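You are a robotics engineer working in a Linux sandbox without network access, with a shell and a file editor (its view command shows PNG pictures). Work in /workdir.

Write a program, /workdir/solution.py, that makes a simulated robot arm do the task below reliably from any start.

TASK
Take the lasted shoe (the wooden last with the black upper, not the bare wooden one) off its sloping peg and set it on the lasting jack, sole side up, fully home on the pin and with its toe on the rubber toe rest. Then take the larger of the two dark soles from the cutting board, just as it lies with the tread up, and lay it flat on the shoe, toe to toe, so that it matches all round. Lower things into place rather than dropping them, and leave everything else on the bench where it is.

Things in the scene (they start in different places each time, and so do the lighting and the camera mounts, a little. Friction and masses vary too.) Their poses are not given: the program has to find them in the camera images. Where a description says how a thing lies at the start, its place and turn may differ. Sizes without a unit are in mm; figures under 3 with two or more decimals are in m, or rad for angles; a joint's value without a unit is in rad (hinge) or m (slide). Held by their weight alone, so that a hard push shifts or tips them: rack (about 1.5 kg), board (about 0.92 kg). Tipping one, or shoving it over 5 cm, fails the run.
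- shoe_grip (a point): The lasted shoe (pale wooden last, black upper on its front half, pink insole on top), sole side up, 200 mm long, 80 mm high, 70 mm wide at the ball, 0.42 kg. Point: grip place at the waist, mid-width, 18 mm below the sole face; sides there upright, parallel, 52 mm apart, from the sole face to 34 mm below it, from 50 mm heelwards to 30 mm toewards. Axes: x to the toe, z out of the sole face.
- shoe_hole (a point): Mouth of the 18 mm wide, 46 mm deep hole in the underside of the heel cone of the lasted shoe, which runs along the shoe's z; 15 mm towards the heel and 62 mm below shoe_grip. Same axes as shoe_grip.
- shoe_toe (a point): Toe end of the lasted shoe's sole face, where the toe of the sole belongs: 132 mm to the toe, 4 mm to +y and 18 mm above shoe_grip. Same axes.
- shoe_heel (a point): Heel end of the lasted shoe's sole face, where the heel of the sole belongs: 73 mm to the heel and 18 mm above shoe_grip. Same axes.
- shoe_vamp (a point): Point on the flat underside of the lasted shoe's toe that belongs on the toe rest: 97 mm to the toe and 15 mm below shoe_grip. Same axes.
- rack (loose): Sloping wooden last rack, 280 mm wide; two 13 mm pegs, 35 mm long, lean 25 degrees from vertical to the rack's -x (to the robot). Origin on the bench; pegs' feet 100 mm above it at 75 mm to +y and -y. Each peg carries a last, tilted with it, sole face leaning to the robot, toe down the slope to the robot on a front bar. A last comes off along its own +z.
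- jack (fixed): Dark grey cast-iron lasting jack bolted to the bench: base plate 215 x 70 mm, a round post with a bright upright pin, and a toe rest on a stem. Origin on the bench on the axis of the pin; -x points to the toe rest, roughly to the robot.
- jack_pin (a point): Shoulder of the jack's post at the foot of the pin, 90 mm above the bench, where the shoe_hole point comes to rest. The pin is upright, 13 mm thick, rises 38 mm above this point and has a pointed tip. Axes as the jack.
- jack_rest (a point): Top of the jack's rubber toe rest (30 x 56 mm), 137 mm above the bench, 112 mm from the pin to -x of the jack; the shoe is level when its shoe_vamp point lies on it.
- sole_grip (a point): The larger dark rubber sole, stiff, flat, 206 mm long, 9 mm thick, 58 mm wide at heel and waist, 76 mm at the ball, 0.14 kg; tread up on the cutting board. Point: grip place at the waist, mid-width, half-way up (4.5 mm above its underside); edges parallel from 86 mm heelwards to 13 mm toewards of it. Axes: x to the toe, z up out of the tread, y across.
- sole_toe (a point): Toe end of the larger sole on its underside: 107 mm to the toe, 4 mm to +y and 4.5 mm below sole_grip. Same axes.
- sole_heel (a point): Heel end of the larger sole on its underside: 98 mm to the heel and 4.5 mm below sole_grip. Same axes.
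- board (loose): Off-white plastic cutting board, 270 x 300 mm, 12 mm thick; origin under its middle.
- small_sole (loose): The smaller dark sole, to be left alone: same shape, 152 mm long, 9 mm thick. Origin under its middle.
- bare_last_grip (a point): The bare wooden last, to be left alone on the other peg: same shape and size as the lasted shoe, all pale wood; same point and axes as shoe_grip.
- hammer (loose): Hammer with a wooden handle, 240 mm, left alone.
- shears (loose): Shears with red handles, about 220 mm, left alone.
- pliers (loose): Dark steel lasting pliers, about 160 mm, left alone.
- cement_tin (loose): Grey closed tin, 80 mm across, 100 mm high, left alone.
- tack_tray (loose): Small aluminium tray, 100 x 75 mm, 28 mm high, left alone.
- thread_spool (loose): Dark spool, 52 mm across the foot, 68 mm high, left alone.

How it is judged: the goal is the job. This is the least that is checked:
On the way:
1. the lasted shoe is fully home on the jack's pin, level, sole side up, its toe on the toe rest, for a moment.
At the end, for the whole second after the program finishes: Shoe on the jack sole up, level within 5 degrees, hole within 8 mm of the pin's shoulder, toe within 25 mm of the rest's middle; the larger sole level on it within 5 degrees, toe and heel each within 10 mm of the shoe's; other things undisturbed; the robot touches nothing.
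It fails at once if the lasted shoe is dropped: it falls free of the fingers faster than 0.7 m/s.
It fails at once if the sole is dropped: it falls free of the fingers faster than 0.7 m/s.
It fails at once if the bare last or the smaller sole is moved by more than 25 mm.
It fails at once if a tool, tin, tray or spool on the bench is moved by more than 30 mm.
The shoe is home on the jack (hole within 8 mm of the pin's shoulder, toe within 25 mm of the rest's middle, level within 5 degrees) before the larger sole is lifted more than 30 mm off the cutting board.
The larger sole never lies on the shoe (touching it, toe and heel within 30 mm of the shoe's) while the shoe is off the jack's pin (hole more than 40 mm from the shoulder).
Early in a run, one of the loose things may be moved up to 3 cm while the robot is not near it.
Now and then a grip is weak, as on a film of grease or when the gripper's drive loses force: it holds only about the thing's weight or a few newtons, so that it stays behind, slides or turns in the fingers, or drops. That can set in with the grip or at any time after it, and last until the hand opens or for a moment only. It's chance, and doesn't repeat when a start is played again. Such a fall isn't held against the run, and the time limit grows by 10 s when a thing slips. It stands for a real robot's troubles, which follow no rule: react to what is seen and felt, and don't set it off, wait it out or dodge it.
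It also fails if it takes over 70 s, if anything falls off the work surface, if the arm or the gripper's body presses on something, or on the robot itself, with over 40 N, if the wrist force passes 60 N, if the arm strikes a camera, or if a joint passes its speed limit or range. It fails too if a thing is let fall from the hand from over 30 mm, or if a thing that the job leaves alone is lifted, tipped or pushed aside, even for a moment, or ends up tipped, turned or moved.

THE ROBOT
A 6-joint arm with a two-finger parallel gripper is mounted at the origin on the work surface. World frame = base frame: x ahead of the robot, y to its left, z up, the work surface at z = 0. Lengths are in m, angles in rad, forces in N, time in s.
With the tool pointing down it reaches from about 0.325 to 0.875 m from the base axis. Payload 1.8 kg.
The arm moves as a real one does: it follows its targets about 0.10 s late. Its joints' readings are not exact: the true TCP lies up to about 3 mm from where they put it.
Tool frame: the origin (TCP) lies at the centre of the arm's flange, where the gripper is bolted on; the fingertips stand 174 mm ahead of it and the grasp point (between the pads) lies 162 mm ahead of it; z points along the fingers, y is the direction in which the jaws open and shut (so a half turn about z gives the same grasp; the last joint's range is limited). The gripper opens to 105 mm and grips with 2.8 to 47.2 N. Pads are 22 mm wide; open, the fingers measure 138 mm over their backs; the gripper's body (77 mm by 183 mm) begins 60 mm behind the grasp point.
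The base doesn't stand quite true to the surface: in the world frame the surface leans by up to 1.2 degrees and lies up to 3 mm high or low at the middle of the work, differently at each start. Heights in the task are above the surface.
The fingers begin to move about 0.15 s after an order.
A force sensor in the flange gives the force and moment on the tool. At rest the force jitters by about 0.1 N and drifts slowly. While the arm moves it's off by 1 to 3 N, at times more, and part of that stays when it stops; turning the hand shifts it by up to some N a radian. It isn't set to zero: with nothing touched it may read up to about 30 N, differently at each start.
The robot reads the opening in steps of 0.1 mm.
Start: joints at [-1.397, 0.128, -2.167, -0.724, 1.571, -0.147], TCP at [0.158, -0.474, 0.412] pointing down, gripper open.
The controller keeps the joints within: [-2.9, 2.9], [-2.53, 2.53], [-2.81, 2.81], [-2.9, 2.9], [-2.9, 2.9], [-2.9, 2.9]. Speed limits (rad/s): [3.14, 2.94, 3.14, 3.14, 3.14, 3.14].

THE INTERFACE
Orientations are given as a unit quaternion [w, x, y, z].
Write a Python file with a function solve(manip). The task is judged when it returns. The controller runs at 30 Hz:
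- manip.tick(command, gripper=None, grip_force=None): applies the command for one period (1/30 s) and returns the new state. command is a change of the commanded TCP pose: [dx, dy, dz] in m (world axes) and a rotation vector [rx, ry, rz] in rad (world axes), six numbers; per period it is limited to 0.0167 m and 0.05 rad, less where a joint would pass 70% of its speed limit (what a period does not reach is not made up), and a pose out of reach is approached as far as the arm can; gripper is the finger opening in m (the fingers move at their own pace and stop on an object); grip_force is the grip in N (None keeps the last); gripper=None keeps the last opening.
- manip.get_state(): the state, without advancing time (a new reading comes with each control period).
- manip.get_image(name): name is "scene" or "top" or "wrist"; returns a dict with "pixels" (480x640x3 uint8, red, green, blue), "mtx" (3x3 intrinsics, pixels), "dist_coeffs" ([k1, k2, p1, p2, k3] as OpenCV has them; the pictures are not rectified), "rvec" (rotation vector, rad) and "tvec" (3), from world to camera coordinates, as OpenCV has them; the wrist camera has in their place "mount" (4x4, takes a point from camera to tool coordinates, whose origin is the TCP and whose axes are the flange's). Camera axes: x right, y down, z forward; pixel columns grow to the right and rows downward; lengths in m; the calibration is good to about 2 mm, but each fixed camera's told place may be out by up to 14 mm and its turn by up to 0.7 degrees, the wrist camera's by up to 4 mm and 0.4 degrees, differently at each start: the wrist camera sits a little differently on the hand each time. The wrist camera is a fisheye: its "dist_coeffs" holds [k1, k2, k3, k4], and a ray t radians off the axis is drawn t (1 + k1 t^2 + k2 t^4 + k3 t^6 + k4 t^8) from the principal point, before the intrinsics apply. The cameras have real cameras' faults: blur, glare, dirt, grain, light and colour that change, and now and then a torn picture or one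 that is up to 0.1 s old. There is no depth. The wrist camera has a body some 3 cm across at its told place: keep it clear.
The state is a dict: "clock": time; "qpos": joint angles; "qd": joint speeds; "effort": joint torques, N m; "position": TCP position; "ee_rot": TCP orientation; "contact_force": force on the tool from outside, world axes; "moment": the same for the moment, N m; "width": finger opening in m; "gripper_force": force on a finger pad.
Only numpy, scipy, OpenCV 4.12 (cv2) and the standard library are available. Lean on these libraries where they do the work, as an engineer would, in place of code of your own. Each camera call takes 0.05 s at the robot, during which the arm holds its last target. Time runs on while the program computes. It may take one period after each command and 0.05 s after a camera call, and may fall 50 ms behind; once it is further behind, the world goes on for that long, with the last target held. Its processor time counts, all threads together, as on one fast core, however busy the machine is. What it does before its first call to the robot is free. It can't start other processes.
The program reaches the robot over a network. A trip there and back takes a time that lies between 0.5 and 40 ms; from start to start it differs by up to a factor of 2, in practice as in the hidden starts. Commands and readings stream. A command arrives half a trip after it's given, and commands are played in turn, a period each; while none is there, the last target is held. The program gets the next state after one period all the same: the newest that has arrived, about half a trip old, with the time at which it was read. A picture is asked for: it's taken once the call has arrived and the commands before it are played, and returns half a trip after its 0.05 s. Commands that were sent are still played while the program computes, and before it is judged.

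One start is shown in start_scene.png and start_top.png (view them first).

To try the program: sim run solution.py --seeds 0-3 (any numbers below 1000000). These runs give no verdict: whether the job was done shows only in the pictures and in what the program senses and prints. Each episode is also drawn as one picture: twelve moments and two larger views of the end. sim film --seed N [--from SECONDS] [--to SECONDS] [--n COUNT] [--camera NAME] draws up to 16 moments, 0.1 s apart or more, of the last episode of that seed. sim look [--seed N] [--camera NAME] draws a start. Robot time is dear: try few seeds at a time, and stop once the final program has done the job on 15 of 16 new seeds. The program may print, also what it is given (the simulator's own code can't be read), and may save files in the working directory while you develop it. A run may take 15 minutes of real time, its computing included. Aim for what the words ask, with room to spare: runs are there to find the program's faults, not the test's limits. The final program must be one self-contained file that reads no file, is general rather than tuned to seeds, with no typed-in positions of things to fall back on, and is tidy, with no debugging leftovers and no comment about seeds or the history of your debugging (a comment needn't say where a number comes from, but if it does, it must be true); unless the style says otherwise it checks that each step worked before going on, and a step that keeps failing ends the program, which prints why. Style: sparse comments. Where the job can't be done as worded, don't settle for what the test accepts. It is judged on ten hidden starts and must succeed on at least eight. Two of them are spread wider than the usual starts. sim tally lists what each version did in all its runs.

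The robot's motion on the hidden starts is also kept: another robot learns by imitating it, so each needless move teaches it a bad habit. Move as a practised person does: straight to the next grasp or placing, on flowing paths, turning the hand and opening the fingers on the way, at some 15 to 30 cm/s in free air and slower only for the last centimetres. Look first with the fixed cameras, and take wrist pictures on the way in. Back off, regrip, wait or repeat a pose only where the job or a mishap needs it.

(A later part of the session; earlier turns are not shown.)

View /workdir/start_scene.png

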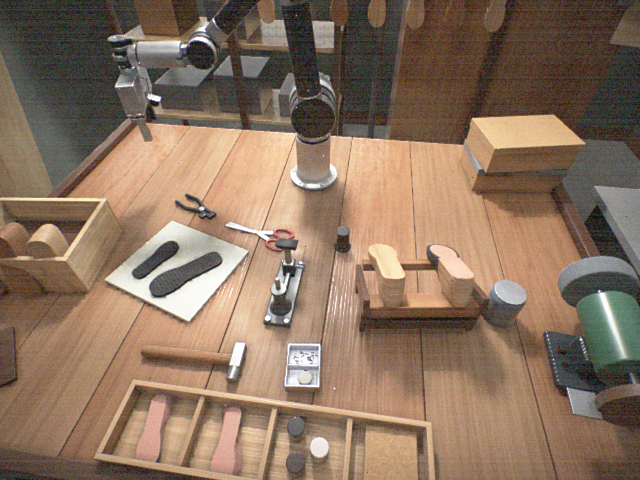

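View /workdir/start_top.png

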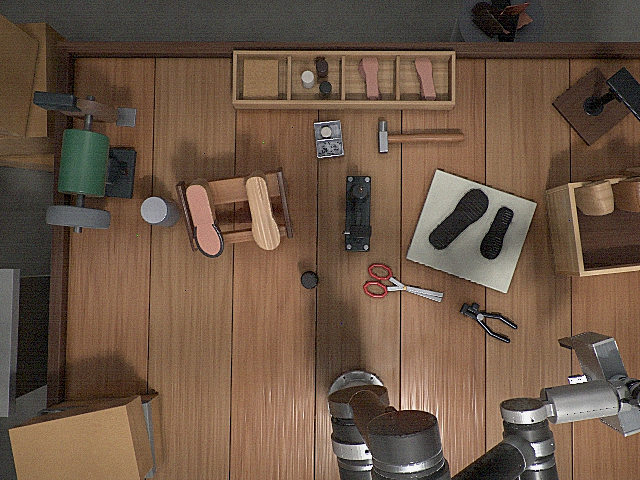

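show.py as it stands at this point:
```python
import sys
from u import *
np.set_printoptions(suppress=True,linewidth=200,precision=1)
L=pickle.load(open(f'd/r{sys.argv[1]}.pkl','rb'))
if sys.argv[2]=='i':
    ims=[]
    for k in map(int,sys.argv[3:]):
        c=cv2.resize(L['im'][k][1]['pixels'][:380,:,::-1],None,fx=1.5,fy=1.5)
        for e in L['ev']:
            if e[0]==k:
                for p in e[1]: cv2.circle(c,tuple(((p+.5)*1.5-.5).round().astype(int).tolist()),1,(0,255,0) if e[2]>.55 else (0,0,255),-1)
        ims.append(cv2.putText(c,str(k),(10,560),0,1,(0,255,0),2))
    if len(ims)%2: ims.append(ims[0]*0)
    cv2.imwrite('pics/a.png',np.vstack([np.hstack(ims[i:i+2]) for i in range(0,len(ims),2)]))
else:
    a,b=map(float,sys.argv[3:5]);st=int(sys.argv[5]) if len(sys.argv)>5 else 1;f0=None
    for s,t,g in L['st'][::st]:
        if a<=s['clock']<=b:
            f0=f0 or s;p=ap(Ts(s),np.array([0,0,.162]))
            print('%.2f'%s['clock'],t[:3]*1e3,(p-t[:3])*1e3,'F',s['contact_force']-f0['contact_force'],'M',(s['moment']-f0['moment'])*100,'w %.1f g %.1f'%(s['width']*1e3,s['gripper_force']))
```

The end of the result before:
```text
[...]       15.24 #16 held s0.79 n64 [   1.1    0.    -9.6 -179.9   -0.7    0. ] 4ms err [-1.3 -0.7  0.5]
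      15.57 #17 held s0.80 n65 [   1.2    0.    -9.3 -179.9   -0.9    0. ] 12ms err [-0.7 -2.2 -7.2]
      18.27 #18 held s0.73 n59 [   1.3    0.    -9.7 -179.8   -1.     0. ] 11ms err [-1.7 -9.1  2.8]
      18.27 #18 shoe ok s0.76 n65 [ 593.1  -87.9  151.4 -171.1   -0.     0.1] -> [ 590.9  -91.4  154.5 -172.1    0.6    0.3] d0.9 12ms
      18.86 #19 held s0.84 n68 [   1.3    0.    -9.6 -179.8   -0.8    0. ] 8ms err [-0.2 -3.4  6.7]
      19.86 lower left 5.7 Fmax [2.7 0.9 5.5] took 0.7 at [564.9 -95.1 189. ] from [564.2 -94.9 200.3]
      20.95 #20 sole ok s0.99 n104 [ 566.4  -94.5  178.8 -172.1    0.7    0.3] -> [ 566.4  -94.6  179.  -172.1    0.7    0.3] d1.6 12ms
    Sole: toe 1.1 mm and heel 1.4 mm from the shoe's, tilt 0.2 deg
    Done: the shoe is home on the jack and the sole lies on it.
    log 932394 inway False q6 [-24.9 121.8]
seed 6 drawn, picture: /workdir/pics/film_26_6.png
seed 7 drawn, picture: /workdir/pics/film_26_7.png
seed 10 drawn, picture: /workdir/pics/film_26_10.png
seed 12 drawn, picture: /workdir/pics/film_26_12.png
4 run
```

```bash
cd /workdir; python3 show.py 227862 f 6.0 7.6 1; python3 show.py 227862 f 10.2 10.7 1; echo; python3 show.py 946365 f 9.8 10.7 1; echo; python3 show.py 227862 f 25.7 26.7 2; python3 show.py 227862 i 7 20 21 22 29 31;  cp pics/a.png pics/b.png; python3 show.py 946365 i 2 13 18 20
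```

View /workdir/pics/b.png

View /workdir/pics/a.png

View /workdir/pics/film_26_7.png

```text
6.02 [464.8 406.1 145.7] [ 0.7 -0.8  0.5] F [0. 0. 0.] M [0. 0. 0.] w 51.9 g 26.0
6.05 [464.8 406.1 145.7] [ 0.7 -0.8  0.5] F [0.6 0.7 0.1] M [  7.7 -20.8   2.4] w 51.9 g 26.0
6.13 [464.5 406.  146.4] [ 1.  -0.7 -0.2] F [0.7 0.6 0.1] M [  2.8 -21.4  -1.4] w 51.9 g 26.0
6.17 [464.  405.9 147.7] [ 1.5 -0.5 -1.5] F [ 0.8  0.5 -0.2] M [  2.1 -20.7  -0.7] w 51.9 g 26.0
6.20 [463.4 405.7 149.2] [ 2.1 -0.3 -3. ] F [ 1.7  1.9 -0.5] M [ 26.8 -33.5   1.6] w 51.9 g 26.0
6.23 [462.8 405.5 150.8] [ 2.8 -0.1 -4.6] F [ 2.2  2.7 -2.9] M [ 32.8 -23.2   1.5] w 51.9 g 26.0
6.27 [462.  405.2 152.7] [ 3.6  0.2 -5.6] F [ 1.5  1.2 -3.3] M [  7.5 -16.5  -2.1] w 51.9 g 26.0
6.30 [461.2 405.  154.7] [ 4.8  0.7 -5.8] F [ 1.9  0.5 -3.7] M [ -7.9 -22.8  -0.9] w 51.9 g 26.0
6.33 [460.3 404.7 157. ] [ 5.8  1.  -5.8] F [ 2.6  1.3 -3.5] M [  4.2 -31.4  -0.6] w 51.9 g 26.0
6.37 [459.3 404.4 159.5] [ 6.3  1.1 -6.2] F [ 2.5  1.9 -3.8] M [ 24.5 -28.    1.7] w 51.9 g 26.0
6.40 [458.1 404.  162.4] [ 6.7  0.8 -6.7] F [ 1.7  2.3 -3.9] M [ 27.7 -24.5   3.9] w 51.9 g 26.0
6.43 [456.9 403.6 165.5] [ 7.   0.5 -7.2] F [ 2.3  2.7 -3.4] M [ 27.5 -27.1   6.5] w 51.8 g 26.0
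6.58 [455.5 403.1 169.1] [4.9 0.  1.4] F [ 3.1  0.9 -2.8] M [ -3.8 -40.1  -1.6] w 51.7 g 26.0
6.61 [454.9 403.4 167.1] [ 4.8 -0.2  4.2] F [ 4.2  0.6 -2.9] M [ -2.7 -53.6  -3.3] w 51.5 g 26.0
6.64 [454.7 403.5 165.3] [ 4.2 -0.5  6.4] F [ 3.7  0.2 -2.7] M [ -6.8 -57.8  -6.6] w 51.5 g 26.0
6.67 [454.8 403.7 163.7] [ 3.4 -0.8  7.9] F [ 3.3 -0.8  2.3] M [-21.8 -82.7 -15. ] w 51.4 g 26.0
6.71 [456.8 403.6 163.8] [ 0.8 -0.6  7.4] F [ 4.4 -0.7  0.2] M [-19.8 -87.1 -14.4] w 51.4 g 26.0
6.74 [458.3 403.4 163.6] [-0.9 -0.3  7.2] F [ 2.  -0.7  3.1] M [-20.6 -57.6 -10.1] w 51.4 g 26.0
6.78 [459.6 403.4 163.2] [-2.4 -0.3  6.7] F [1.6 0.7 2.7] M [  2.4 -48.6   0.7] w 51.5 g 26.0
6.81 [460.8 403.4 162.6] [-3.8 -0.4  6. ] F [1.5 1.7 3.3] M [ 20.8 -44.4   9.2] w 51.7 g 26.0
6.84 [462.  403.5 161.9] [-5.2 -0.7  5.1] F [0.8 1.3 2.7] M [ 22.6 -38.6   9.6] w 51.7 g 26.0
6.88 [463.2 403.7 161.1] [-6.3 -0.8  4.3] F [ 0.8 -0.9  2.8] M [-15.6 -39.4 -12.3] w 51.8 g 26.0
6.91 [464.4 403.9 160.2] [-6.8 -0.6  3.8] F [ 0.2 -1.9  2.2] M [-26.8 -38.3 -15.9] w 51.8 g 26.0
6.94 [465.3 404.1 159.4] [-7.   0.1  3.4] F [ 1.1 -1.5  2.8] M [-33.6 -42.2 -15.4] w 51.8 g 26.0
6.97 [466.  404.  158.5] [-6.8  1.   3.1] F [ 0.4 -1.4  2.9] M [-26.4 -39.5 -14.6] w 51.8 g 26.0
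7.01 [466.6 403.9 157.6] [-6.4  1.8  2.7] F [-0.3 -1.   2.9] M [-24.4 -36.7 -14. ] w 51.8 g 26.0
7.04 [467.  403.6 156.6] [-5.8  2.3  2.3] F [-0.4  0.4  2.3] M [  6.  -27.2  -2.4] w 51.8 g 26.0
7.08 [467.2 403.5 155.7] [-5.2  2.7  2.2] F [-1.2  2.3  2.2] M [ 35.2 -16.4  11.3] w 51.8 g 26.0
7.11 [467.4 403.4 154.8] [-4.4  2.7  2.3] F [-1.3  2.8  2.6] M [ 43.3 -13.4   8.9] w 51.8 g 26.0
7.14 [467.5 403.3 153.9] [-3.6  2.4  2.4] F [-0.5  2.5  2.4] M [ 44.1 -16.1   8.8] w 51.9 g 26.0
7.17 [467.5 403.5 153. ] [-2.9  1.9  2.4] F [-0.7  2.1  2.9] M [ 46.2 -18.1   9.1] w 51.9 g 26.0
7.21 [467.4 403.7 152.2] [-2.2  1.4  2.5] F [-0.6  2.2  2.3] M [ 46.2 -18.4   9.5] w 51.9 g 26.0
7.24 [467.4 404.  151.4] [-1.7  0.8  2.5] F [-0.7  2.7  2.2] M [ 48.6 -19.9   9. ] w 51.9 g 26.0
7.28 [467.4 404.3 150.7] [-1.3  0.3  2.5] F [0.  2.6 2.5] M [ 48.4 -20.4   9.8] w 51.9 g 26.0
7.31 [467.4 404.7 150. ] [-1.  -0.   2.5] F [-0.2  2.9  2.8] M [ 49.7 -21.6   9.1] w 51.9 g 26.0
7.34 [467.5 405.  149.3] [-0.8 -0.2  2.5] F [-0.   1.6  2.8] M [ 34.7 -26.1   3.4] w 51.9 g 26.0
7.38 [467.6 405.2 148.7] [-0.7 -0.3  2.4] F [0.3 0.4 2.6] M [ 12.3 -33.8  -6.1] w 51.9 g 26.0
7.41 [467.7 405.4 148.2] [-0.6 -0.4  2.3] F [ 0.8 -0.3  2.9] M [  3.3 -36.2  -9.3] w 51.9 g 26.0
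7.44 [467.8 405.5 147.7] [-0.5 -0.5  2.2] F [ 0.8 -0.5  2.8] M [ -1.1 -37.5 -10.2] w 51.9 g 26.0
7.47 [468.  405.6 147.2] [-0.5 -0.5  2.1] F [ 0.7 -0.6  2.2] M [ -5.6 -37.5 -12.3] w 51.9 g 26.0
7.51 [468.2 405.8 146.7] [-0.4 -0.6  2. ] F [ 0.4 -1.   2.3] M [-10.7 -37.9 -12.8] w 51.9 g 26.0
7.54 [468.1 405.7 146.9] [-0.1 -0.4  1.3] F [ 1.2 -1.2  2.5] M [-13.8 -40.  -12.1] w 51.9 g 26.0
7.58 [468.1 405.7 146.9] [ 0.1 -0.4  0.8] F [ 1.1 -1.2  2.5] M [-13.2 -42.5 -11.8] w 51.9 g 26.0
10.20 [465.1 405.1 144.2] [ 0.7 -0.8  0.3] F [0. 0. 0.] M [0. 0. 0.] w 51.9 g 26.0
10.23 [465.1 405.1 144.2] [ 0.7 -0.8  0.3] F [ 0.7  0.3 -0.2] M [  0.9 -12.   -1.2] w 51.9 g 26.0
10.32 [464.8 405.  144.9] [ 1.  -0.7 -0.5] F [ 0.4 -0.  -0.5] M [ -3.  -13.8  -2.8] w 51.9 g 26.0
10.36 [464.3 404.9 146.2] [ 1.5 -0.6 -1.8] F [ 0.6  0.9 -0.3] M [  4.5 -18.    6. ] w 51.9 g 26.0
10.39 [463.7 404.7 147.7] [ 2.1 -0.4 -3.2] F [ 0.7  0.4 -0.8] M [  3.5 -17.7   3.3] w 51.9 g 12.2
10.43 [464.2 405.1 146.1] [ 1.6 -0.8 -1.5] F [ 1.1 -0.  -2.2] M [ -9.6 -16.2  -0.9] w 51.9 g 10.1
10.46 [464.5 405.3 145. ] [ 1.5 -1.   0.2] F [ 1.6 -0.1 -1.4] M [-15.1 -24.2  -2.7] w 51.9 g 9.7
10.49 [464.6 405.5 144.2] [ 1.4 -1.1  1.2] F [ 1.7 -0.2 -1.4] M [-17.4 -22.7  -3.2] w 51.9 g 9.6
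10.53 [464.6 405.6 143.6] [ 1.4 -1.2  1.8] F [ 1.7 -0.4 -0.8] M [-15.7 -27.4  -3.6] w 51.9 g 9.5
10.56 [464.5 405.6 144. ] [ 1.5 -1.2  1.4] F [ 1.5 -0.4 -0.9] M [-15.3 -27.1  -2.3] w 51.9 g 9.5
10.59 [464.5 405.6 144. ] [ 1.5 -1.2  1.4] F [ 1.5 -0.6 -0.8] M [-16.1 -27.1  -2.1] w 51.9 g 9.5
10.62 [464.5 405.6 144. ] [ 1.5 -1.2  1.4] F [ 1.8 -0.1 -0.9] M [-14.4 -26.4  -1.8] w 51.9 g 9.5
10.66 [464.5 405.6 144. ] [ 1.5 -1.2  1.4] F [ 1.6 -0.4 -0.7] M [-15.1 -26.5  -1. ] w 51.9 g 9.5
10.69 [464.5 405.6 144. ] [ 1.5 -1.2  1.4] F [ 1.3 -0.3 -0.7] M [-15.1 -26.3  -1.5] w 51.9 g 9.5

9.80 [657.8 -15.5 154.4] [ 0.2 -0.6  2. ] F [0. 0. 0.] M [0. 0. 0.] w 51.9 g 25.9
9.83 [657.8 -15.5 153.9] [ 0.3 -0.6  2. ] F [-0.1  0.3 -0.1] M [-0.6  0.1 -0.2] w 51.9 g 25.9
9.87 [657.7 -15.5 153.3] [ 0.3 -0.6  2.2] F [0.3 0.4 0.3] M [-0.1  0.4  0. ] w 51.9 g 25.9
9.90 [657.7 -15.5 152.8] [ 0.4 -0.7  2.4] F [0.4 0.1 0.3] M [-0.7  0.3  0.1] w 51.9 g 25.9
9.93 [657.7 -15.5 152.3] [ 0.5 -0.7  2.6] F [ 0.3 -0.2  0.3] M [ 0.1 -0.5 -0. ] w 51.9 g 25.9
9.97 [657.6 -15.5 151.7] [ 0.6 -0.7  2.7] F [0.3 0.3 0.8] M [ 1.3 -1.2 -1. ] w 51.9 g 25.9
10.00 [657.6 -15.5 151.2] [ 0.6 -0.8  2.8] F [0.  0.5 0.5] M [-1.9  0.1 -0.2] w 51.9 g 25.9
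10.03 [657.6 -15.4 150.7] [ 0.7 -0.9  3. ] F [0.  0.3 1.8] M [-1.8  7.2  1.1] w 51.9 g 25.9
10.07 [657.5 -15.4 150.1] [ 0.8 -0.9  3.2] F [0.4 0.4 3. ] M [-2.9 11.3  0.2] w 51.9 g 25.9
10.10 [657.5 -15.3 149.6] [ 1.  -1.   3.4] F [0.1 0.9 4. ] M [-1.1 16.  -0.6] w 51.9 g 25.9
10.13 [657.4 -15.3 149.1] [ 1.2 -1.   3.7] F [1.7 0.8 2.8] M [-3.8 -1.3 -0.6] w 51.9 g 25.9
10.17 [657.3 -15.3 148.5] [ 1.3 -1.   3.6] F [4.  0.8 0.1] M [ 12.1 -76.3  11.3] w 51.9 g 25.9
10.20 [658.1 -15.5 148. ] [ 0.6 -0.8  3.7] F [3.3 0.4 1.8] M [  2.4 -61.5   9.6] w 51.9 g 25.9
10.23 [658.7 -15.7 147.5] [ 0.1 -0.7  3.7] F [3.  1.5 1.2] M [ 10.8 -48.9   5.9] w 51.9 g 25.9
10.27 [659.1 -15.8 147. ] [-0.3 -0.6  3.6] F [4.9 1.2 3.6] M [  0.8 -70.1  14. ] w 51.9 g 25.8
10.30 [659.6 -15.8 146.4] [-0.6 -0.6  3.7] F [-2.9  0.6 13.6] M [-16.7  74.3  -0.8] w 51.9 g 25.8
10.33 [659.9 -15.9 148.1] [-0.4 -0.7  1.9] F [-7.2  0.1 25.4] M [-14.2 151.4  -5.7] w 51.9 g 25.9
10.37 [659.9 -15.9 148.1] [-0.1 -0.7  1.9] F [-8.2 -0.4 29.6] M [  1.9 176.5  -4.4] w 51.9 g 25.9
10.40 [659.9 -15.9 148.1] [-0.1 -0.7  1.9] F [-7.8 -0.7 29.1] M [ -1.9 167.5  -4. ] w 51.9 g 25.9
10.43 [659.9 -15.9 148.1] [-0.1 -0.7  1.9] F [-7.6 -0.5 28.8] M [ -1.8 166.6  -5. ] w 51.9 g 25.9
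10.47 [659.9 -15.9 148.1] [-0.1 -0.7  1.9] F [-7.8 -0.5 29. ] M [ -1.5 166.1  -4.6] w 51.9 g 25.9
10.50 [659.9 -15.9 148.1] [-0.1 -0.7  1.8] F [ 1.2 -0.2 12.7] M [ -8.2 -11.7  -4.2] w 52.2 g 2.9
10.53 [659.9 -15.9 148.1] [-0.8 -0.6  0.7] F [-1.9  0.2  1.9] M [-3.6 26.1 -0.3] w 55.1 g 0.0
10.57 [659.9 -15.9 148.1] [-0.4 -0.6  1. ] F [0.7 0.1 7. ] M [-6.6  5.6  0.2] w 59.6 g 0.0
10.60 [659.9 -15.9 148.1] [-0.8 -0.6  0.3] F [-0.3  0.1  3.3] M [-3.7 14.7 -0. ] w 65.3 g 0.0
10.63 [659.9 -15.9 148.1] [-0.8 -0.6  0.2] F [ 0.  -0.2  6. ] M [-4.2  8.4 -0.1] w 71.2 g 0.0

25.76 [559.4 -86.9 186.3] [ 0.4 -0.2  2.2] F [0. 0. 0.] M [0. 0. 0.] w 57.6 g 22.0
25.82 [559.4 -86.9 185.5] [ 0.4 -0.2  2.2] F [0.3 0.2 0.4] M [ 4.3  7.3 -2.1] w 57.6 g 22.0
25.89 [559.4 -86.9 184.7] [ 0.5 -0.3  2.3] F [-0.3  0.8  1.2] M [ 9.5 14.8 -5.4] w 57.6 g 22.0
25.96 [559.4 -86.9 183.9] [ 0.6 -0.3  2.4] F [-0.3  0.9  1.8] M [12.3 20.1 -8.5] w 57.6 g 22.0
26.02 [559.4 -86.8 183.1] [ 0.6 -0.3  2.4] F [-0.5  1.1  2.4] M [ 18.5  24.6 -10.4] w 57.6 g 22.0
26.09 [559.4 -86.8 182.3] [ 0.7 -0.4  2.5] F [-0.1  0.7  2.4] M [14.3 18.7 -8.2] w 57.6 g 22.0
26.16 [559.4 -86.8 181.5] [ 0.7 -0.4  2.5] F [0.4 0.8 2.3] M [14.1 12.3 -5.7] w 57.6 g 22.0
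26.23 [559.4 -86.7 180.7] [ 0.8 -0.5  2.6] F [1.3 0.9 2.6] M [11.2 -1.2 -3.7] w 57.6 g 22.0
26.29 [559.4 -86.7 179.9] [ 0.8 -0.5  2.6] F [1.1 0.5 4.2] M [18.7  2.1 -1.3] w 57.6 g 22.0
26.36 [559.3 -86.7 181.2] [ 1.1 -0.6  1.1] F [-5.2  1.4 12.7] M [ 56.8 117.3  -2.9] w 57.6 g 22.0
26.43 [559.3 -86.7 181.2] [ 1.1 -0.6  1.1] F [-5.   1.4 12.6] M [ 55.8 117.3  -2.6] w 57.6 g 22.0
26.49 [559.3 -86.7 181.2] [ 1.  -0.6  1. ] F [ 0.8 -0.   1.7] M [-1.1 -9.8  0.9] w 58.3 g 0.0
26.56 [559.3 -86.7 181.2] [ 0.8 -0.5  0.7] F [-0.2 -0.1  0.8] M [-0.2 -1.9  0.7] w 66.6 g 0.0
26.62 [559.3 -86.7 181.9] [ 0.9 -0.5 -0. ] F [-0.2  0.4  1.2] M [ 0.9 -1.   0.3] w 76.2 g 0.0
26.69 [559.1 -86.8 185.8] [ 1.1 -0.5 -3.9] F [0.3 0.2 1. ] M [ 0.1 -1.5  0.8] w 79.0 g 0.0
```

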